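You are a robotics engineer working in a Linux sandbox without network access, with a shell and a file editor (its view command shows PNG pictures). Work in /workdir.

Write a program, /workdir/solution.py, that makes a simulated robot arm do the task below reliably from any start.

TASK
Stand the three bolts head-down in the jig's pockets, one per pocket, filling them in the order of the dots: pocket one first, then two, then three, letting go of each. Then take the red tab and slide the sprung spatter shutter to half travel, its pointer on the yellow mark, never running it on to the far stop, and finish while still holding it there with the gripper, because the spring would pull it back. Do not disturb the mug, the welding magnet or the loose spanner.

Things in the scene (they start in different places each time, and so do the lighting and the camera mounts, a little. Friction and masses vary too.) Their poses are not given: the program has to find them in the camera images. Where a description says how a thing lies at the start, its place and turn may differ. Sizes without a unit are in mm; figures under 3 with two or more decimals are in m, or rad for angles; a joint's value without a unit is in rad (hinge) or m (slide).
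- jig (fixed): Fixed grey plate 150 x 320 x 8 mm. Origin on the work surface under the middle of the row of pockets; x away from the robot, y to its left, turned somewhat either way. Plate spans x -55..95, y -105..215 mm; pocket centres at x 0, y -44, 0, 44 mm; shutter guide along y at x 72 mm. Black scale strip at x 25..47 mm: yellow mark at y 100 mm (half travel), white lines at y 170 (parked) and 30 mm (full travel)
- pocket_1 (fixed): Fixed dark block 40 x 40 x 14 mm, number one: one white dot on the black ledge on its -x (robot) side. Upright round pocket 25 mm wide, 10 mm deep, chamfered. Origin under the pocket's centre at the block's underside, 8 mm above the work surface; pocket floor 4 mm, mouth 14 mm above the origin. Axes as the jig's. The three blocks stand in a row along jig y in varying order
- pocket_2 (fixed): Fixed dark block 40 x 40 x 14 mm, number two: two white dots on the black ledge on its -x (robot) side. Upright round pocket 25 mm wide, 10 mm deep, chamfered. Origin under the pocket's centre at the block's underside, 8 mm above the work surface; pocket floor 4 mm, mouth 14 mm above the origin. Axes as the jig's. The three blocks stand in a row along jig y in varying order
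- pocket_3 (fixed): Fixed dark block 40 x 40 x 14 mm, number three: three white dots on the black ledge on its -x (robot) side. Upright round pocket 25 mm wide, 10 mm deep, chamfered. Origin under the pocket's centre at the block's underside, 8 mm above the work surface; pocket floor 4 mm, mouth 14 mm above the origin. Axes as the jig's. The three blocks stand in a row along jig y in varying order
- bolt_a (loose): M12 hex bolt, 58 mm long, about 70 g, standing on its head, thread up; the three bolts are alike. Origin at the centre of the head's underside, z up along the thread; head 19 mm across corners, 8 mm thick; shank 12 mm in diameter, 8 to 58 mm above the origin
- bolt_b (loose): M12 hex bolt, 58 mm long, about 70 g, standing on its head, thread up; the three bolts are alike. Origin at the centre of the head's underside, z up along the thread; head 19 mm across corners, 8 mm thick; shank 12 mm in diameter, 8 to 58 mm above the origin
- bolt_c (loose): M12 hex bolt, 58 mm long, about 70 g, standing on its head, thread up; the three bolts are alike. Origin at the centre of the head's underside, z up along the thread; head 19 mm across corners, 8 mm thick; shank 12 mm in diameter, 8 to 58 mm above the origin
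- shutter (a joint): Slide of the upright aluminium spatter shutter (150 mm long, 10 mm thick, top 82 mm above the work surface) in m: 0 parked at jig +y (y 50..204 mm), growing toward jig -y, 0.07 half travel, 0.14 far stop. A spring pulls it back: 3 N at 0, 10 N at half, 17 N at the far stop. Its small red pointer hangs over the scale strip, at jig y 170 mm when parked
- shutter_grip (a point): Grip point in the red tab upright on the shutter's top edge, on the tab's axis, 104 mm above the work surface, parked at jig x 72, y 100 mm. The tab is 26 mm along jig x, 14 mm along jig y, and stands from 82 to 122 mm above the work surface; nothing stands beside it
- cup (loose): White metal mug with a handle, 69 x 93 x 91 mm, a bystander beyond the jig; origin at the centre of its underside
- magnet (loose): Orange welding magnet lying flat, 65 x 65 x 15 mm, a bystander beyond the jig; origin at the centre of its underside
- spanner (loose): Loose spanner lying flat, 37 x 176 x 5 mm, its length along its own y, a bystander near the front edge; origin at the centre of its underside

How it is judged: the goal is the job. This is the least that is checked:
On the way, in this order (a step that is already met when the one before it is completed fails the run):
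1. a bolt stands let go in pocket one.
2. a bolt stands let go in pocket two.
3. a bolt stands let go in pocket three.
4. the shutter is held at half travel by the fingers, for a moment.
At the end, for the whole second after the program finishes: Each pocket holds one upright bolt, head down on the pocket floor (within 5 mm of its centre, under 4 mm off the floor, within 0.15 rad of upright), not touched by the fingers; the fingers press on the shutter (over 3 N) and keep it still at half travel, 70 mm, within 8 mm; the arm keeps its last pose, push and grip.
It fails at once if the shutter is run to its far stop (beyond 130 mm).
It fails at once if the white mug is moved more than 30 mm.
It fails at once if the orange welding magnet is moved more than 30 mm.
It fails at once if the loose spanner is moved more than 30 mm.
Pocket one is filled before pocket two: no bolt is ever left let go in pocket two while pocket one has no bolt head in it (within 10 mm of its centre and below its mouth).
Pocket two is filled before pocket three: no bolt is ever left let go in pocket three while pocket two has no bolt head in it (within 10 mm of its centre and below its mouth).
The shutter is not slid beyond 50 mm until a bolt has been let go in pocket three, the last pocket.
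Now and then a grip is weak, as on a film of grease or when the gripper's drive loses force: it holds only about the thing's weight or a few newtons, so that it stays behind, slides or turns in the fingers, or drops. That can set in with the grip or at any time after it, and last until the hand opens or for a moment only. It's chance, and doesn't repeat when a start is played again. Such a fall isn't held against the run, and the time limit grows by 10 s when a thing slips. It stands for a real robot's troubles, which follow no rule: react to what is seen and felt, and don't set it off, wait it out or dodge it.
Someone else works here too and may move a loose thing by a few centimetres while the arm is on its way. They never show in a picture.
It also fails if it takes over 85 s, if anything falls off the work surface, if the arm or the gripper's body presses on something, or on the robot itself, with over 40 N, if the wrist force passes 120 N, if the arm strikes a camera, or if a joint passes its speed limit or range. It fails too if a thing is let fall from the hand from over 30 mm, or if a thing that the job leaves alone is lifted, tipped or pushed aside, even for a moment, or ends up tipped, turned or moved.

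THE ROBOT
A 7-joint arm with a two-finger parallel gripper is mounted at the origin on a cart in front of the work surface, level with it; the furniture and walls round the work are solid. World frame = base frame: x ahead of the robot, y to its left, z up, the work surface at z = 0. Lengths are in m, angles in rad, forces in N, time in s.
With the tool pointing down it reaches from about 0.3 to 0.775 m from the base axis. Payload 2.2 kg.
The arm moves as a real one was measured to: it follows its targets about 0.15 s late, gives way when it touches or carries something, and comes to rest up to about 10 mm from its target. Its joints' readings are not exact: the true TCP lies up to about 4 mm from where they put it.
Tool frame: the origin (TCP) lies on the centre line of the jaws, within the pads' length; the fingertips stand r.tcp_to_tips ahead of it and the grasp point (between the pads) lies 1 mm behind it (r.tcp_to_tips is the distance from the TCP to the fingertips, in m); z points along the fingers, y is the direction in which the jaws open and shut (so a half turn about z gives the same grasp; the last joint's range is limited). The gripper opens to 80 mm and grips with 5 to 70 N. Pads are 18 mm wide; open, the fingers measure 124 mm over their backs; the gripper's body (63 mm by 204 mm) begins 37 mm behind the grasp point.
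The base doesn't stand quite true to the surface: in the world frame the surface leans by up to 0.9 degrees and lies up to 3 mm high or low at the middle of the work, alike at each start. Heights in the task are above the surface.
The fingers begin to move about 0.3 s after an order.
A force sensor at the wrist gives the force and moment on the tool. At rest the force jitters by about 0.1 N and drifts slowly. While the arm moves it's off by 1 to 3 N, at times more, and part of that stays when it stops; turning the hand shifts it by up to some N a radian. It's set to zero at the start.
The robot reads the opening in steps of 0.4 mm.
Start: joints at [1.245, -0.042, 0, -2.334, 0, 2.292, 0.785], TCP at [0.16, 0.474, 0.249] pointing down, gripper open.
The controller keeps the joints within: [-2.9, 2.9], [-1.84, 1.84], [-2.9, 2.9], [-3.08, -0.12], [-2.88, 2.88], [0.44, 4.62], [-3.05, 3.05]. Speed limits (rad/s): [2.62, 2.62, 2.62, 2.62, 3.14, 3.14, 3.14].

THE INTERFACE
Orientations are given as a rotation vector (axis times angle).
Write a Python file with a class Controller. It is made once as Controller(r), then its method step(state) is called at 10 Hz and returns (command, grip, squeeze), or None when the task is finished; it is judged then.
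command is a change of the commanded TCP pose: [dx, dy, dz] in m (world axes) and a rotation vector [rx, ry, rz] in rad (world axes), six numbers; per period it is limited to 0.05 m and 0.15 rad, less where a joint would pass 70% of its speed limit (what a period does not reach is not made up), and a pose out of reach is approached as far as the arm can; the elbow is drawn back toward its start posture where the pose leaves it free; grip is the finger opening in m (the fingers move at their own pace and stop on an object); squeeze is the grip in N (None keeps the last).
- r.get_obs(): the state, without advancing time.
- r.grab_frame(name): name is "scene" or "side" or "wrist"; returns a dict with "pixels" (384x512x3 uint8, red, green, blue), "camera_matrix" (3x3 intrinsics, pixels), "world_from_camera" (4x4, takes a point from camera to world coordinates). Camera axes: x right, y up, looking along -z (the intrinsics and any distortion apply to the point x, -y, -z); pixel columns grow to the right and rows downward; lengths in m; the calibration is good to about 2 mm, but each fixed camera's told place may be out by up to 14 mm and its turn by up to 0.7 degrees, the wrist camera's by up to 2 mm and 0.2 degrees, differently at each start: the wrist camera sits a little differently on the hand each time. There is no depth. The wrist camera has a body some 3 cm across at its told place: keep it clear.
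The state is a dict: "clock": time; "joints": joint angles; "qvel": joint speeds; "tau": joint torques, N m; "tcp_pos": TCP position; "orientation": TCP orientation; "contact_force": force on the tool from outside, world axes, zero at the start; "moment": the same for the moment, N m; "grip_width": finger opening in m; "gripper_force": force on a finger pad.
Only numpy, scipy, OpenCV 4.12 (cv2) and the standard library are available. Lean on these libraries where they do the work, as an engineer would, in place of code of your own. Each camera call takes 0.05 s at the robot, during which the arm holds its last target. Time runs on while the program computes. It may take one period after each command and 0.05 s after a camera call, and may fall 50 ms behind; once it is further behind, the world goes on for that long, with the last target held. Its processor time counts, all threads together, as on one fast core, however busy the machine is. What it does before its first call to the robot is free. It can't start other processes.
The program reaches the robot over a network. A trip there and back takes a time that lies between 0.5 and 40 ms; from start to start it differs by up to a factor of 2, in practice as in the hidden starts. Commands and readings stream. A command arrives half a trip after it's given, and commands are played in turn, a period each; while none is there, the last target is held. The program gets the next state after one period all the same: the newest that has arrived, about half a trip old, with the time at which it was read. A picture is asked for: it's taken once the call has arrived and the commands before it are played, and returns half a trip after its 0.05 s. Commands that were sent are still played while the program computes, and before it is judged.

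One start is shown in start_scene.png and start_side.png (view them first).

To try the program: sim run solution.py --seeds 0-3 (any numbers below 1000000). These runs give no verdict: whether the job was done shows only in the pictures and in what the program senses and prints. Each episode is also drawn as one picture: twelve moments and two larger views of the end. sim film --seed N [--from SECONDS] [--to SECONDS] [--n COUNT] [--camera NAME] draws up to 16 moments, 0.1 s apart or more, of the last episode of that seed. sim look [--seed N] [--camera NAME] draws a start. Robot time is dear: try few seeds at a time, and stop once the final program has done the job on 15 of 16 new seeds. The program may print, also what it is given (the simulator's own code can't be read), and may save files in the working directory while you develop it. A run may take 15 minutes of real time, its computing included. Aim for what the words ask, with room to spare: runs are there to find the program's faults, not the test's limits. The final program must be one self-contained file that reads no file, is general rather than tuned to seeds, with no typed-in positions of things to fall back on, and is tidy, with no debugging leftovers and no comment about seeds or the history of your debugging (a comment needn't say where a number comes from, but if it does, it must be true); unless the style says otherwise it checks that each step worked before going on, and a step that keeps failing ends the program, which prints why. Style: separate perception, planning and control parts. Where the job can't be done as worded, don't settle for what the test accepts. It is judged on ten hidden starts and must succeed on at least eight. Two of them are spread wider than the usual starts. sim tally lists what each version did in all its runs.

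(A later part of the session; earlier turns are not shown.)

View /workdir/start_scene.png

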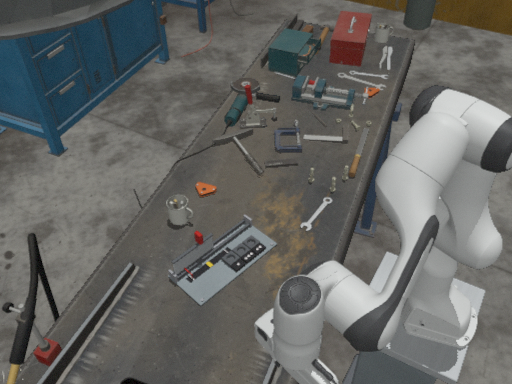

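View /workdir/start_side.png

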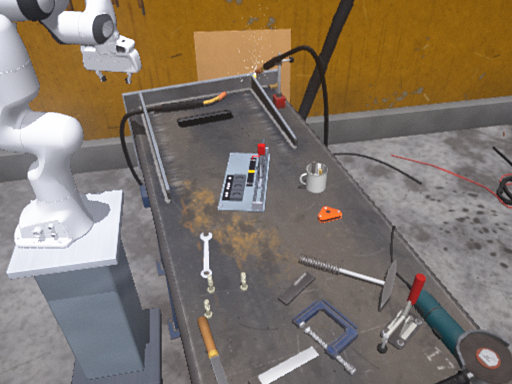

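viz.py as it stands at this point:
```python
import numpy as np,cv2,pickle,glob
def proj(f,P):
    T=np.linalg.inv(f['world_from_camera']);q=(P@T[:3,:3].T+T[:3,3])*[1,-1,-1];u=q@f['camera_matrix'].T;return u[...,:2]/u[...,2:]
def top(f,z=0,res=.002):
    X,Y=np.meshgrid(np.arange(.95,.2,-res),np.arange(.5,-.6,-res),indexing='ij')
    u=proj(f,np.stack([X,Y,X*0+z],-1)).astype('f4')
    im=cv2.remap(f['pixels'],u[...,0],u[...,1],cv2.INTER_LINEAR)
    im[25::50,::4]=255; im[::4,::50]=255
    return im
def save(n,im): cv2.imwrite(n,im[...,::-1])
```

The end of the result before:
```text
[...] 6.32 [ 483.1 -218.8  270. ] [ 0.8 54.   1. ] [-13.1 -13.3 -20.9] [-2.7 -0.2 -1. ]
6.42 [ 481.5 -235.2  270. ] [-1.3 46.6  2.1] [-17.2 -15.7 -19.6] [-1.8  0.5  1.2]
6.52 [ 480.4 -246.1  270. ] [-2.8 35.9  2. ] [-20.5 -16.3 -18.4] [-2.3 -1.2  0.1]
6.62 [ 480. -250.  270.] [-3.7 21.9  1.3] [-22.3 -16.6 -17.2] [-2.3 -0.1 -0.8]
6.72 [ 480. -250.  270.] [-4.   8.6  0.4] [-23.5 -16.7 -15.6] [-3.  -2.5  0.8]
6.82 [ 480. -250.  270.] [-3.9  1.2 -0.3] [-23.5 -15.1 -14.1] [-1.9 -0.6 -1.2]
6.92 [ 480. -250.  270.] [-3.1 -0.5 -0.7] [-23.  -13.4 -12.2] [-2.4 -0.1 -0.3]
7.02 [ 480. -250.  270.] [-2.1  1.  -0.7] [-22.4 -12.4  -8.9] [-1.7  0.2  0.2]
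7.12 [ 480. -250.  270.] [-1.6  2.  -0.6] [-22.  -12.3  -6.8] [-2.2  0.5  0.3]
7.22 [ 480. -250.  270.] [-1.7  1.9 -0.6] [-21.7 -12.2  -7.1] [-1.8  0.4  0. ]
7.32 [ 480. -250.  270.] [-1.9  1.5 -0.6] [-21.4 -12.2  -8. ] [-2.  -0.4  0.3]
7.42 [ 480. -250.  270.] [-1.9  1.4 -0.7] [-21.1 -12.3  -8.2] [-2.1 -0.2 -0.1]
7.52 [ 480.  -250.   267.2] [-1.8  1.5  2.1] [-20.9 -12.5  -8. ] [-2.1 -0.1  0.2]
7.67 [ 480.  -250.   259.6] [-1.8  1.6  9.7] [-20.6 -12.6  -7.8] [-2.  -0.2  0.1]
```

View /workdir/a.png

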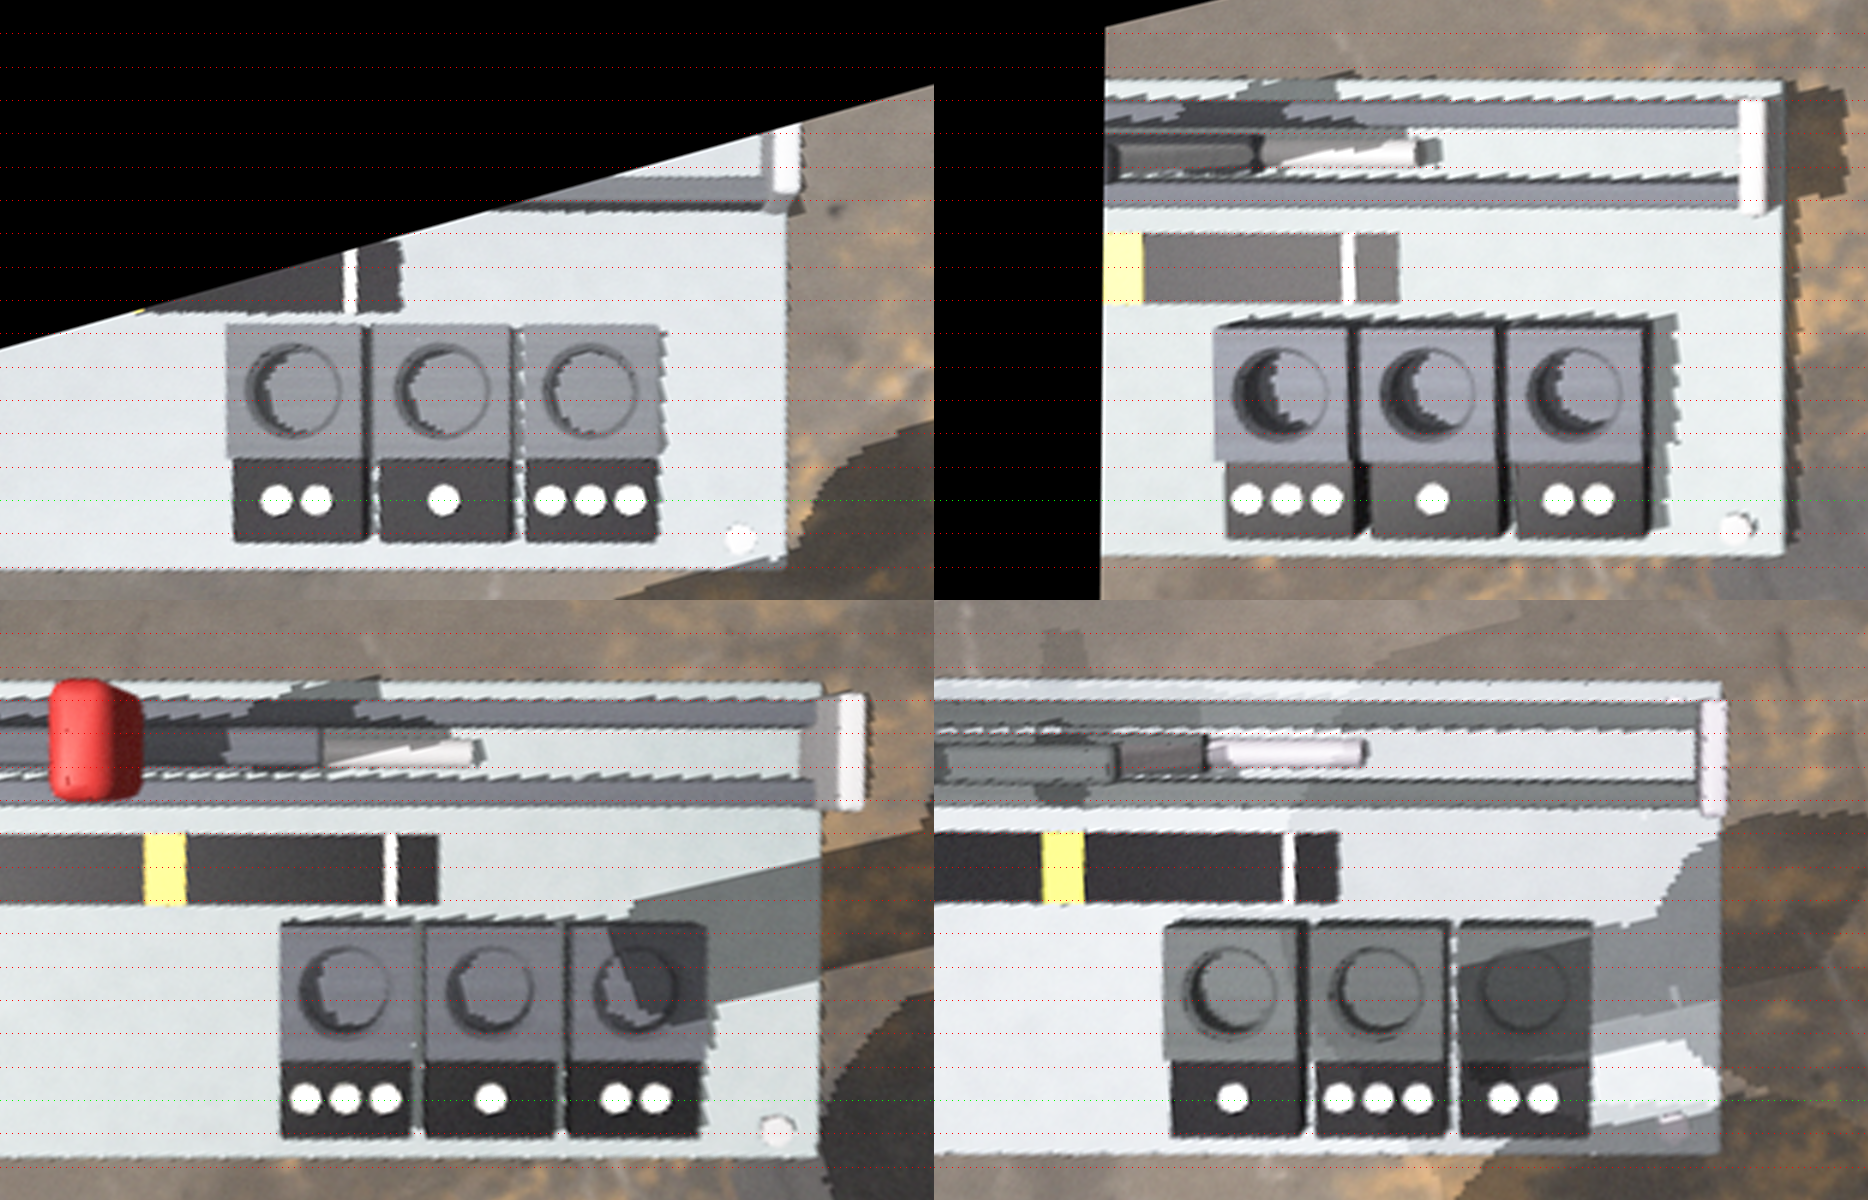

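```bash
cd /workdir; cat > m2.py <<'E'
from viz import *
A=[pickle.load(open(f,'rb'))[0] for f in sorted(glob.glob('d/s_*'))]
def ch(f,s=.7):
    p=cv2.GaussianBlur(f['pixels'].astype('f4'),(0,0),s)+3; r,g,b=np.log(p).transpose(2,0,1)
    return r-b, g-.62*r-.38*b, p
rows=[]
for fi in (5,3,1):
  r=[]
  for fr in A:
    f=fr[fi];u,v,p=ch(f)
    im=np.zeros((330,330,3),'u1');x=np.clip(((u+.2)*330).astype(int),0,329);y=np.clip((165-v*1500).astype(int),0,329)
    m=p.min(2)>45
    if fi==1: m[:]=0;m[220:340,170:290]=1
    im[y[m],x[m]]=p[m].clip(0,255); im[165,::4]=255;im[::4,66]=255; r.append(im)
    print(fi,np.median(u[m]).round(3),np.median(v[m]).round(3),'hand',np.median(u[376:]).round(3),np.median(v[376:]).round(3),np.median(p[376:]))
  rows.append(np.hstack(r))
save('a.png',np.vstack(rows))
E
python3 m2.py
```

View /workdir/a.png

```text
5 0.143 -0.022 hand 0.091 -0.014 187.8472
5 0.061 -0.011 hand 0.01 -0.005 202.08755
5 0.089 -0.008 hand 0.034 0.0 218.51608
5 0.066 -0.015 hand 0.035 -0.008 137.987
5 0.124 -0.015 hand 0.069 -0.007 152.13802
5 0.081 -0.017 hand 0.031 -0.01 160.76807
3 0.14 -0.021 hand 0.091 -0.014 170.59424
3 0.064 -0.01 hand 0.01 -0.005 175.25275
3 0.095 -0.009 hand 0.038 -0.002 178.55463
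3 0.085 -0.014 hand 0.035 -0.008 125.39055
3 0.12 -0.016 hand 0.068 -0.007 135.17139
3 0.055 -0.016 hand 0.033 -0.009 134.08139
1 0.13 -0.034 hand 0.152 -0.033 103.95668
1 0.058 -0.028 hand 0.069 -0.026 99.48157
1 0.088 -0.034 hand 0.093 -0.034 97.384254
1 0.046 -0.026 hand 0.067 -0.025 109.13126
1 0.15 -0.045 hand 0.108 -0.044 110.700516
1 0.106 -0.029 hand 0.101 -0.028 96.14011
```

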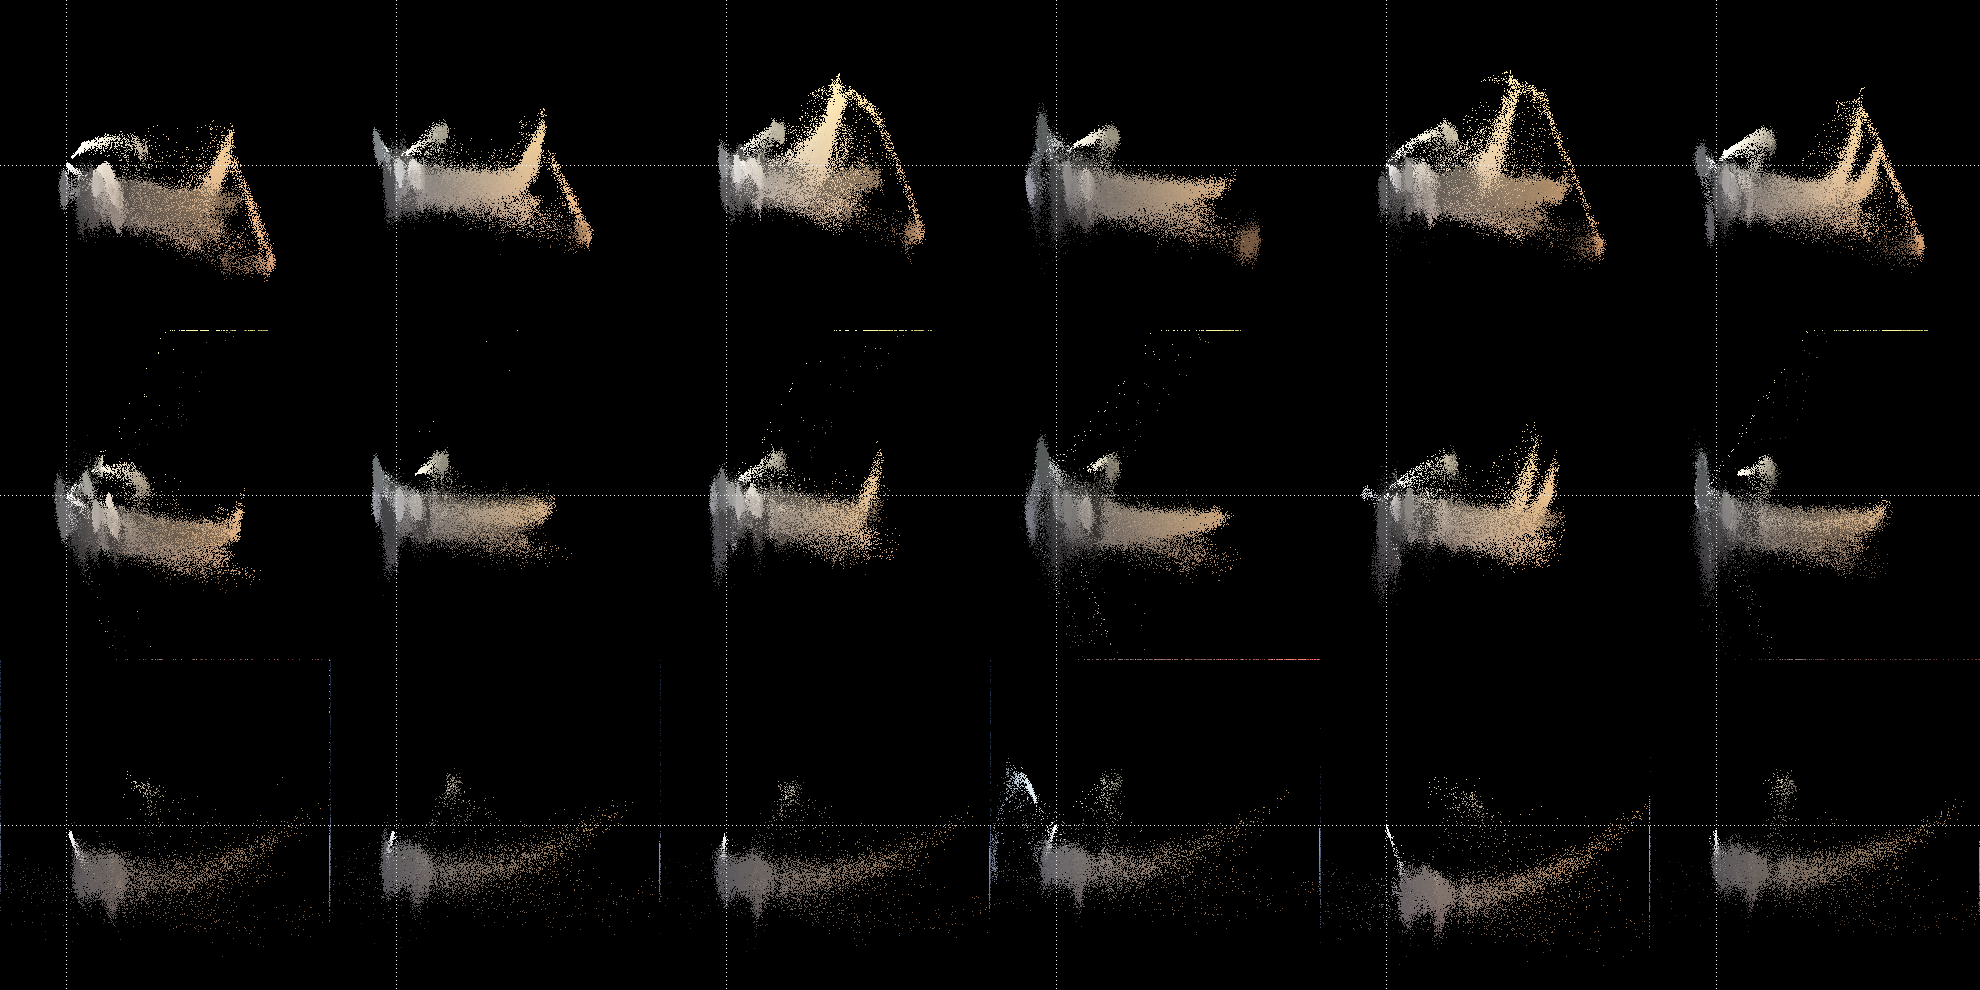

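```bash
cd /workdir; mkdir -p d0; mv d/* d0/; cat > perception.txt <<'E'
"""Stand three bolts in the jig's numbered pockets, then hold the shutter at half travel.

Parts: perception (pictures to poses), planning (poses to waypoints), control (waypoints
to commands) and the task, which strings them together and checks each step.
Units are m, rad, N and s.
"""
import itertools
from dataclasses import dataclass

import cv2
import numpy as np
from scipy.optimize import least_squares
from scipy.sparse.csgraph import dijkstra
from scipy.spatial.transform import Rotation

cv2.setNumThreads(1)

UP = np.array([0.0, 0.0, 1.0])

# The jig, in its own frame.
POCKET_YS = (-0.044, 0.0, 0.044)
POCKET_FLOOR, POCKET_MOUTH = 0.012, 0.022
DOT_X, DOT_Z, DOT_PITCH, DOT_SIZE = -0.033, 0.0163, 0.012, 0.009
PLATE_LOW, PLATE_HIGH, PLATE_TOP = np.array([-0.055, -0.105]), np.array([0.095, 0.215]), 0.008
YELLOW_MARK = np.array([0.036, 0.100, 0.0085])
TAB = np.array([0.072, 0.100, 0.104])
TAB_THICKNESS, HALF_TRAVEL = 0.014, 0.070

# The bolt. The hexagonal head is modelled as a disc of its mean radius.
BOLT_LENGTH, HEAD_HEIGHT, HEAD_RADIUS, SHANK_RADIUS = 0.058, 0.008, 0.0089, 0.006

REACH = (0.30, 0.775)


def unit(v):
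    return v / np.linalg.norm(v)


def heading(angle):
    return np.array([np.cos(angle), np.sin(angle), 0.0])


def bearing(v):
    return np.arctan2(v[1], v[0])


def flat_distance(a, b):
    return np.linalg.norm((a - b)[..., :2], axis=-1)


@dataclass
class Pose:
    pos: np.ndarray
    rot: Rotation

    def to_world(self, local):
        return self.pos + self.rot.apply(local)

    def to_local(self, world):
        return self.rot.apply(world - self.pos, inverse=True)


@dataclass
class Jig(Pose):
    """The jig's pose and the number of dots on each block, in the order of POCKET_YS."""
    dots: tuple

    @property
    def yaw(self):
        return bearing(self.rot.apply([1.0, 0.0, 0.0]))

    def pocket_y(self, number):
        return POCKET_YS[self.dots.index(number)]

    def pocket_floor(self, number):
        return self.to_world([0.0, self.pocket_y(number), POCKET_FLOOR])

    def on_plate(self, point, margin=0.0):
        xy = self.to_local(point)[:2]
        return bool(np.all(xy > PLATE_LOW - margin) and np.all(xy < PLATE_HIGH + margin))


@dataclass
class Bolt:
    """The centre of the head's underside, the direction of the thread, and the match (0..1)."""
    base: np.ndarray
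    axis: np.ndarray
    score: float = 0.0

    @property
    def standing(self):
        return self.axis[2] > 0.9

    @property
    def middle(self):
        return self.base + self.axis * BOLT_LENGTH / 2


# ======================================================================================
# Perception
# ======================================================================================

class View:
    """A picture with its camera model."""

    def __init__(self, frame):
        self.pixels = frame["pixels"]
        self.matrix = frame["camera_matrix"]
        self.origin = frame["world_from_camera"][:3, 3]
        self.axes = frame["world_from_camera"][:3, :3] * [1, -1, -1]
        self._bolt_map = None

    def project(self, points):
        uvw = (points - self.origin) @ self.axes @ self.matrix.T
        return uvw[..., :2] / uvw[..., 2:]

    def at_height(self, pixels, z):
        """The points at world height z that show at the given pixels."""
        pixels = np.asarray(pixels, float)
        uvw = np.concatenate([pixels, np.ones_like(pixels[..., :1])], axis=-1)
        rays = uvw @ np.linalg.inv(self.matrix).T @ self.axes.T
        return self.origin + rays * (z - self.origin[2]) / rays[..., 2:]

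    def scale(self, point):
        """Pixels per metre at a point."""
        return self.matrix[0, 0] / ((point - self.origin) @ self.axes[:, 2])

    def chroma(self):
        """Warmth (red over blue) and greenness, both blind to shadows."""
        smooth = cv2.GaussianBlur(self.pixels.astype(np.float32), (0, 0), 0.7)
        red, green, blue = cv2.split(cv2.log(smooth + 3))
        return red - blue, green - 0.62 * red - 0.38 * blue, smooth[..., 1]

    @property
    def bolt_map(self):
        """How much each pixel of a wrist picture has the bolts' pale brass colour (0..1)."""
        if self._bolt_map is None:
            warmth, greenness, level = self.chroma()
            # The gripper's white body fills the bottom rows and gives the light's colour.
            # Nearly saturated pixels lose their colour, so the thresholds shrink for them.
            fade = np.clip((256 - level) / 25, 0, 1)
            warmth = warmth - fade * np.median(warmth[-4:])
            greenness = greenness - fade * np.median(greenness[-4:])
            self._bolt_map = (ramp(greenness, 0.004 * fade - 0.001, 0.014 * fade + 0.004)
                              * ramp(warmth, 0.025 * fade, 0.06 * fade + 0.015)
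                              * ramp(warmth, 0.27, 0.21) * ramp(level, 25, 45))
        return self._bolt_map


def ramp(x, zero, one):
    return np.clip((x - zero) / (one - zero), 0, 1).astype(np.float32)


def sample(image, pixels):
    pixels = pixels.astype(np.float32)
    return cv2.remap(image, pixels[..., 0], pixels[..., 1], cv2.INTER_LINEAR)


def blobs(mask, min_area):
    """The pixel coordinates of each connected patch of a mask."""
    count, labels, stats, _ = cv2.connectedComponentsWithStats(mask.astype(np.uint8))
    for label in np.flatnonzero(stats[1:count, cv2.CC_STAT_AREA] >= min_area) + 1:
        left, top, width, height = stats[label, :4]
        rows, cols = np.nonzero(labels[top:top + height, left:left + width] == label)
        yield np.column_stack([cols + left, rows + top])


def red_mask(view):
    red, green, blue = cv2.split(view.pixels.astype(np.float32))
    return (red > 50) & (green < 0.55 * red) & (blue < 0.55 * red) & (green - blue < 0.12 * red)


def yellow_mask(view):
    red, green, blue = cv2.split(view.pixels.astype(np.float32))
    return (green > 70) & (green > 0.82 * red) & (red > 0.9 * green) & (blue < 0.76 * green)


def brass_mask(view):
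    """Bolt-coloured pixels of a fixed camera, against the colour of the surface round them."""
    warmth, greenness, level = view.chroma()
    rows, cols = level.shape
    middle = np.s_[rows // 3:2 * rows // 3:2, cols // 3:2 * cols // 3:2]
    warmth, greenness = warmth - np.median(warmth[middle]), greenness - np.median(greenness[middle])
    return (greenness > 0.02) & (warmth > -0.01) & (warmth < 0.2) & (level > 60)


def spot_in_fixed_views(views, mask_of, height, areas):
    """Rough places of things of one colour and size; those both cameras agree on come first."""
    seen = []
    for view in views:
        points = []
        for blob in blobs(mask_of(view), 5):
            point = view.at_height(blob.mean(axis=0), height)
            in_reach = point[0] > 0.2 and REACH[0] - 0.05 < np.hypot(*point[:2]) < REACH[1] + 0.05
            if in_reach and areas[0] < len(blob) / view.scale(point) ** 2 < areas[1]:
                points.append(point)
        seen.append(points)
    pairs = sorted(itertools.product(*seen), key=lambda pair: flat_distance(*pair))
    agreed = [(a + b) / 2 for a, b in pairs if flat_distance(a, b) < 0.05]
    places = []
    for point in agreed + seen[1] + seen[0]:
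        if all(flat_distance(point, other) > 0.035 for other in places):
            places.append(point)
    return places


def spot_tabs(views):
    return spot_in_fixed_views(views, red_mask, TAB[2], (2e-4, 2.5e-3))


def spot_bolts(views):
    return spot_in_fixed_views(views, brass_mask, BOLT_LENGTH / 2, (1.2e-4, 1.8e-3))


def dot_layout(dots):
    return np.array([[DOT_X, y + (i - (count - 1) / 2) * DOT_PITCH, DOT_Z]
                     for y, count in zip(POCKET_YS, dots) for i in range(count)])


def find_dots(view, z):
    """The centres, in pixels, of round white spots of the dots' size on a dark ground."""
    size = DOT_SIZE * view.matrix[0, 0] / (view.origin[2] - z)
    level = cv2.log(view.pixels.min(axis=2).astype(np.float32) + 10)
    window = np.ones((int(1.5 * size) | 1,) * 2, np.uint8)
    contrast = cv2.morphologyEx(level, cv2.MORPH_TOPHAT, window)
    centres = []
    for blob in blobs(contrast > 0.65, 0.25 * size ** 2):
        spread = np.linalg.eigvalsh(np.cov(view.at_height(blob, z)[:, :2].T))
        diameters = 4 * np.sqrt(np.abs(spread))
        if 0.8 * DOT_SIZE < diameters[0] and diameters[1] < min(1.3 * DOT_SIZE, 1.25 * diameters[0]):
            centres.append(blob.mean(axis=0))
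    return np.array(centres).reshape(-1, 2)


def fit_jig(view, guess, marks, pixels, yaw_weight):
    """The jig pose that projects its marks on to their pixels, drawn toward the guess."""
    def moved(x):
        return Jig(guess.pos + x[:3], Rotation.from_rotvec(x[3] * UP) * guess.rot, guess.dots)

    def residuals(x):
        misses = view.project(moved(x).to_world(marks)) - pixels
        return np.r_[misses.ravel(), 30 * x[2], yaw_weight * x[3]]

    fit = least_squares(residuals, np.zeros(4), method="lm")
    return moved(fit.x) if np.abs(fit.fun[:-2]).max() < 2.0 else None


def find_jig(view):
    """Read the jig's pose and the order of its blocks from all six dots and the yellow mark."""
    pixels = find_dots(view, DOT_Z)
    points = view.at_height(pixels, DOT_Z)
    yellows = [blob.mean(axis=0) for blob in blobs(yellow_mask(view), 20)]
    for first, last in itertools.permutations(points, 2):
        if not 0.09 < flat_distance(first, last) < 0.116:
            continue
        rot = Rotation.from_rotvec((bearing(last - first) - np.pi / 2) * UP)
        for dots in itertools.permutations((1, 2, 3)):
            marks = dot_layout(dots)
            jig = Jig((first + last) / 2 - rot.apply((marks[0] + marks[-1]) / 2), rot, dots)
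            misses = flat_distance(jig.to_world(marks)[:, None], points)
            if misses.min(axis=1).max() > 0.004:
                continue
            expected = view.project(jig.to_world(YELLOW_MARK))
            if any(np.linalg.norm(yellow - expected) < 12 for yellow in yellows):
                return fit_jig(view, jig, marks, pixels[misses.argmin(axis=1)], 0.0)
    return None


def refine_jig(view, jig):
    """Correct the jig's pose from a close picture; None if too few dots show."""
    marks = dot_layout(jig.dots)
    expected = jig.to_world(marks)
    pixels = find_dots(view, expected[:, 2].mean())
    if len(pixels) < 3:
        return None
    misses = flat_distance(expected[:, None], view.at_height(pixels, expected[:, 2].mean()))
    matched = misses.min(axis=1) < 0.0055
    if matched.sum() < 3:
        return None
    return fit_jig(view, jig, marks[matched], pixels[misses.argmin(axis=1)[matched]], 30.0)


RING = np.array([heading(a)[:2] for a in np.linspace(0, 2 * np.pi, 24, endpoint=False)])


def bolt_hulls(view, bolt):
    """The outlines of the head and the shank: for each, its corners in space and in pixels."""
    across = unit(np.cross(bolt.axis, [0.6, 0.5, 0.62]))
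    ring = RING @ np.array([across, np.cross(bolt.axis, across)])
    for radius, ends in ((HEAD_RADIUS, (0.0, HEAD_HEIGHT)),
                         (SHANK_RADIUS, (HEAD_HEIGHT, BOLT_LENGTH - 0.0005))):
        points = np.vstack([bolt.base + end * bolt.axis + radius * ring for end in ends])
        pixels = view.project(points).astype(np.float32)
        corners = cv2.convexHull(pixels, returnPoints=False)[:, 0]
        yield points[corners], pixels[corners]


def bolt_outline(view, bolt):
    """Points in space on the bolt's silhouette, with the outward normals in the picture."""
    hulls = list(bolt_hulls(view, bolt))
    points, normals = [], []
    for (corners, pixels), (_, other) in zip(hulls, hulls[::-1]):
        sides = np.roll(pixels, -1, axis=0) - pixels
        lengths = np.linalg.norm(sides, axis=1)
        ends = np.cumsum(lengths)
        along = np.linspace(0, ends[-1], 40, endpoint=False)
        side = np.searchsorted(ends, along, side="right")
        share = (1 - (ends[side] - along) / lengths[side])[:, None]
        spots = corners[side] * (1 - share) + np.roll(corners, -1, axis=0)[side] * share
        free = [cv2.pointPolygonTest(other, tuple(p), True) < -0.5 for p in view.project(spots)]
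        points.append(spots[free])
        normals.append((sides[side][:, ::-1] * [1, -1] / lengths[side, None])[free])
    return np.vstack(points), np.vstack(normals)


def bolt_match(view, bolt):
    """The share of the silhouette that has the bolt's colour, less that of a band round it."""
    hulls = [pixels for _, pixels in bolt_hulls(view, bolt)]
    corners = np.vstack(hulls)
    low = np.maximum(corners.min(axis=0) - 6, 0).astype(int)
    high = np.maximum(corners.max(axis=0) + 7, 0).astype(int)
    patch = view.bolt_map[low[1]:high[1], low[0]:high[0]]
    if min(patch.shape) < 14:
        return 0.0
    inside = np.zeros(patch.shape, np.uint8)
    for pixels in hulls:
        cv2.fillConvexPoly(inside, np.round((pixels - low) * 16).astype(np.int32), 1, shift=4)
    band = (cv2.dilate(inside, np.ones((11, 11), np.uint8))
            > cv2.dilate(inside, np.ones((3, 3), np.uint8)))
    if not inside.any() or not band.any():
        return 0.0
    return float(patch[inside > 0].mean() - 1.5 * patch[band].mean())


def fit_bolt(view, guess, sigmas, turn_axis=UP, search=(8, 5, 3, 3)):
    """Fit the bolt's silhouette to the edges of the bolt-coloured patch.

    The bolt may shift along x, y and z and turn about turn_axis; sigmas says by about how
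    much. search is how far, in pixels, the edges are sought in each round.
    """
    x = np.zeros(5)    # shift, turn, and the pixels by which blur swells the patch
    prior = np.diag(1 / np.r_[sigmas, 0.5] ** 2)
    bolt = guess
    for reach in search:
        points, normals = bolt_outline(view, bolt)
        pixels = view.project(points)
        steps = np.arange(-reach - 2, reach + 2.1, 0.5)
        profiles = sample(view.bolt_map, pixels[:, None] + steps[:, None] * normals[:, None])
        drops = cv2.blur(profiles[:, :-4] - profiles[:, 4:], (3, 1))
        offsets = steps[2:-2]
        best = (drops * (1 - 0.4 * (offsets / (reach + 1)) ** 2)).argmax(axis=1)
        peak = np.clip(drops, 0, None) ** 2 * (np.abs(offsets - offsets[best, None]) <= 1.5)
        misses = peak @ offsets / (peak.sum(axis=1) + 1e-9) - x[4]
        weights = (ramp(drops.max(axis=1), 0.2, 0.6) * np.all(pixels > 2, axis=1)
                   * np.all(pixels < np.array(view.bolt_map.shape[::-1]) - 3, axis=1))
        motions = [*np.eye(3), np.cross(turn_axis, points - bolt.base)]
        slopes = [((view.project(points + 1e-5 * motion) - pixels) * normals).sum(axis=1) / 1e-5
                  for motion in motions]
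        jacobian = np.column_stack(slopes + [np.ones(len(points))])
        step = np.zeros(5)
        for tolerance in (reach, reach / 2, 1.2):
            trust = weights / (1 + ((misses - jacobian @ step) / tolerance) ** 2) / 2
            step = np.linalg.solve(jacobian.T * trust @ jacobian + prior,
                                   jacobian.T * trust @ misses - prior @ x)
        x += step
        bolt = Bolt(guess.base + x[:3], Rotation.from_rotvec(x[3] * turn_axis).apply(guess.axis))
    bolt.score = bolt_match(view, bolt)
    return bolt


FIXED = 1e-6
GOOD_MATCH = 0.45
LYING_SLOPE = -0.05    # a lying bolt rests on its head and the end of its thread


def find_bolts(view, floor_at):
    """All the bolts in a wrist picture, standing or lying; floor_at gives what they rest on."""
    mask = cv2.morphologyEx((view.bolt_map > 0.5).astype(np.uint8), cv2.MORPH_CLOSE,
                            np.ones((3, 3), np.uint8))
    mask = cv2.morphologyEx(mask, cv2.MORPH_OPEN, np.ones((3, 3), np.uint8))
    bolts = []
    for blob in blobs(mask, 1e-4 * (view.matrix[0, 0] / view.origin[2]) ** 2):
        centre = blob.mean(axis=0)
        floor = floor_at(view.at_height(centre, 0.02))
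        middle = view.at_height(centre, floor + 0.028)
        if len(blob) / view.scale(middle) ** 2 > 2.5e-3:
            continue
        fits = [fit_bolt(view, Bolt(middle - 0.028 * UP, UP), [0.02, 0.02, 0.002, FIXED])]
        points = view.at_height(blob, floor + 0.007)
        spread, directions = np.linalg.eigh(np.cov(points[:, :2].T))
        if spread[1] > 0.012 ** 2:
            for sign in (1, -1):
                axis = unit(np.r_[sign * directions[:, 1], LYING_SLOPE])
                guess = Bolt(points.mean(axis=0) - 0.026 * axis, axis)
                fits.append(fit_bolt(view, guess, [0.02, 0.02, 0.002, 0.3]))
        best = max(fits, key=lambda fit: fit.score)
        if best.score > GOOD_MATCH:
            bolts.append(best)
    bolts.sort(key=lambda bolt: -bolt.score)
    return [bolt for i, bolt in enumerate(bolts)
            if all(flat_distance(bolt.middle, other.middle) > 0.012 for other in bolts[:i])]
E
cp perception.txt percep.py; cat > t1.py <<'E'
from percep import *
import pickle,glob,time
from viz import save
np.set_printoptions(precision=4,suppress=True,linewidth=170)
rows=[]
for fn in sorted(glob.glob('d0/s_*')):
    fr=pickle.load(open(fn,'rb'))[0];V=[View(f) for f in fr]
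    print('tabs',np.array(spot_tabs(V[:2]))[:,:2].tolist().__len__(),spot_tabs(V[:2])[:2]);print('bolts',[b[:2] for b in spot_bolts(V[:2])])
    r=[]
    for v in V[2:]:
        t=time.time();j=find_jig(v);t1=time.time();B=find_bolts(v,lambda p:0.);t2=time.time()
        print('  ',j and (j.pos,round(j.yaw,4),j.dots,j.to_world(TAB)[:2]),[(b.base,bool(b.standing),round(b.score,2)) for b in B],round(t1-t,3),round(t2-t1,3))
        im=np.repeat((v.bolt_map*255).astype('u1')[...,None],3,2)
        for b in B:
            for p in v.project(bolt_outline(v,b)[0]): cv2.circle(im,tuple(np.round(p).astype(int).tolist()),0,(255,0,0))
        r.append(im)
    rows.append(np.hstack(r[1:]))
save('a.png',np.vstack(rows[:4]))
E
python3 t1.py
```

View /workdir/a.png

```text
tabs 2 [array([0.535 , 0.1805, 0.104 ]), array([0.4858, 0.1132, 0.104 ])]
bolts [array([ 0.6522, -0.1924]), array([ 0.5073, -0.1701]), array([ 0.5751, -0.2214]), array([0.8041, 0.1545]), array([ 0.4731, -0.6537]), array([ 0.4325, -0.6893])]
   (array([0.4892, 0.0698, 0.0025]), np.float64(0.2697), (2, 3, 1), array([0.532 , 0.1854])) [] 0.016 0.014
   (array([0.4885, 0.0698, 0.0026]), np.float64(0.2712), (2, 3, 1), array([0.5311, 0.1854])) [(array([ 0.6513, -0.1944,  0.0002]), True, 0.89), (array([ 0.5047, -0.1735, -0.    ]), True, 0.87), (array([ 0.5743, -0.2241, -0.0002]), True, 0.85)] 0.014 0.031
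   None [(array([ 0.5036, -0.1734,  0.0001]), True, 0.86), (array([ 0.5728, -0.2229,  0.    ]), True, 0.84)] 0.011 0.014
   None [(array([ 0.5727, -0.2236,  0.0002]), True, 0.86), (array([ 0.5038, -0.1738,  0.0004]), True, 0.85)] 0.011 0.016
tabs 1 [array([0.6886, 0.0794, 0.104 ])]
bolts [array([ 0.4599, -0.1507]), array([ 0.5817, -0.2336]), array([ 0.347 , -0.3604]), array([0.8075, 0.1474]), array([ 0.4409, -0.6627]), array([ 0.4039, -0.7017])]
   None [(array([ 0.4779, -0.1464,  0.0086]), False, 0.97)] 0.012 0.016
   None [(array([ 0.4746, -0.1541,  0.0003]), True, 0.97), (array([ 0.5988, -0.2394, -0.    ]), True, 0.95)] 0.012 0.029
   None [(array([ 0.5978, -0.2388,  0.0001]), True, 0.94), (array([ 0.4736, -0.155 ,  0.0001]), True, 0.94), (array([ 0.3616, -0.3663, -0.0001]), True, 0.93)] 0.011 0.023
   None [(array([ 0.4738, -0.1557,  0.0007]), True, 0.89), (array([ 0.5979, -0.2394,  0.0004]), True, 0.78)] 0.011 0.025
tabs 1 [array([0.4891, 0.1984, 0.104 ])]
bolts [array([ 0.5407, -0.374 ]), array([ 0.5458, -0.1721]), array([ 0.4946, -0.2935]), array([0.7634, 0.1224])]
   (array([0.4171, 0.1047, 0.0022]), np.float64(0.0512), (1, 2, 3), array([0.4838, 0.2083])) [] 0.012 0.009
   (array([0.4172, 0.1041, 0.0038]), np.float64(0.0546), (1, 2, 3), array([0.4836, 0.2079])) [(array([ 0.4913, -0.2835,  0.0078]), False, 0.88), (array([ 0.5389, -0.1678,  0.0001]), True, 0.79)] 0.013 0.02
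   None [(array([ 0.475 , -0.269 ,  0.0002]), True, 0.96), (array([ 0.5332, -0.3691, -0.0001]), True, 0.64), (array([ 0.5378, -0.1637, -0.0003]), True, 0.47)] 0.01 0.015
   None [(array([ 0.4749, -0.2696,  0.0005]), True, 0.94), (array([ 0.5331, -0.3704, -0.0001]), True, 0.61)] 0.009 0.016
tabs 1 [array([0.5945, 0.0352, 0.104 ])]
bolts [array([ 0.6456, -0.1632]), array([ 0.571 , -0.2895]), array([ 0.4855, -0.2617]), array([ 0.5245, -0.6282]), array([ 0.4542, -0.6316]), array([ 0.4154, -0.6657])]
   (array([ 0.5029, -0.0691,  0.002 ]), np.float64(-0.2438), (2, 1, 3), array([0.5969, 0.0106])) [] 0.012 0.004
   (array([ 0.5025, -0.0691,  0.0021]), np.float64(-0.2415), (2, 1, 3), array([0.5963, 0.0108])) [(array([ 0.6477, -0.1902,  0.0002]), True, 0.97), (array([ 0.4897, -0.2807,  0.0079]), False, 0.94)] 0.013 0.021
   (array([ 0.5021, -0.0699,  0.0031]), np.float64(-0.2421), (2, 1, 3), array([0.5959, 0.0099])) [(array([ 0.5723, -0.318 ,  0.0001]), True, 0.94), (array([ 0.4867, -0.2878,  0.0002]), True, 0.93)] 0.013 0.013
   None [(array([ 0.4863, -0.2879,  0.0004]), True, 0.94), (array([ 0.5723, -0.3186, -0.0002]), True, 0.92)] 0.012 0.012
tabs 1 [array([0.6599, 0.2419, 0.104 ])]
bolts [array([ 0.4461, -0.2079]), array([ 0.5912, -0.1907]), array([ 0.5314, -0.2215])]
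   (array([0.5768, 0.1426, 0.003 ]), np.float64(-0.1284), (3, 1, 2), array([0.661 , 0.2325])) [] 0.013 0.005
   None [(array([ 0.5307, -0.2206, -0.0005]), True, 0.8), (array([ 0.5909, -0.1936, -0.    ]), True, 0.8), (array([ 0.4475, -0.2075, -0.0003]), True, 0.78)] 0.012 0.033
   None [(array([ 0.531 , -0.2221,  0.0004]), True, 0.99), (array([ 0.4476, -0.2094,  0.    ]), True, 0.66)] 0.009 0.018
   None [(array([ 0.5307, -0.2224,  0.0008]), True, 0.97), (array([ 0.4468, -0.2097,  0.0003]), True, 0.88), (array([ 0.5902, -0.1946,  0.0002]), True, 0.47)] 0.009 0.026
tabs 1 [array([0.5962, 0.1322, 0.104 ])]
bolts [array([ 0.5606, -0.3307]), array([ 0.5194, -0.254 ]), array([ 0.572 , -0.2853])]
   (array([ 0.5102,  0.0566, -0.    ]), np.float64(-0.2451), (2, 3, 1), array([0.6043, 0.1361])) [] 0.012 0.004
   (array([0.5099, 0.0563, 0.0023]), np.float64(-0.2458), (2, 3, 1), array([0.604 , 0.1357])) [(array([ 0.5765, -0.2796,  0.0086]), False, 0.96), (array([ 0.5267, -0.2497, -0.0002]), True, 0.9)] 0.013 0.023
   None [(array([ 0.5639, -0.3412, -0.    ]), True, 0.91), (array([ 0.5748, -0.2865,  0.0001]), True, 0.9), (array([ 0.526 , -0.2503,  0.0003]), True, 0.89)] 0.011 0.015
   None [(array([ 0.5746, -0.2868, -0.    ]), True, 0.89), (array([ 0.5259, -0.2504,  0.0009]), True, 0.85), (array([ 0.564 , -0.3419, -0.0003]), True, 0.85)] 0.009 0.023
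```

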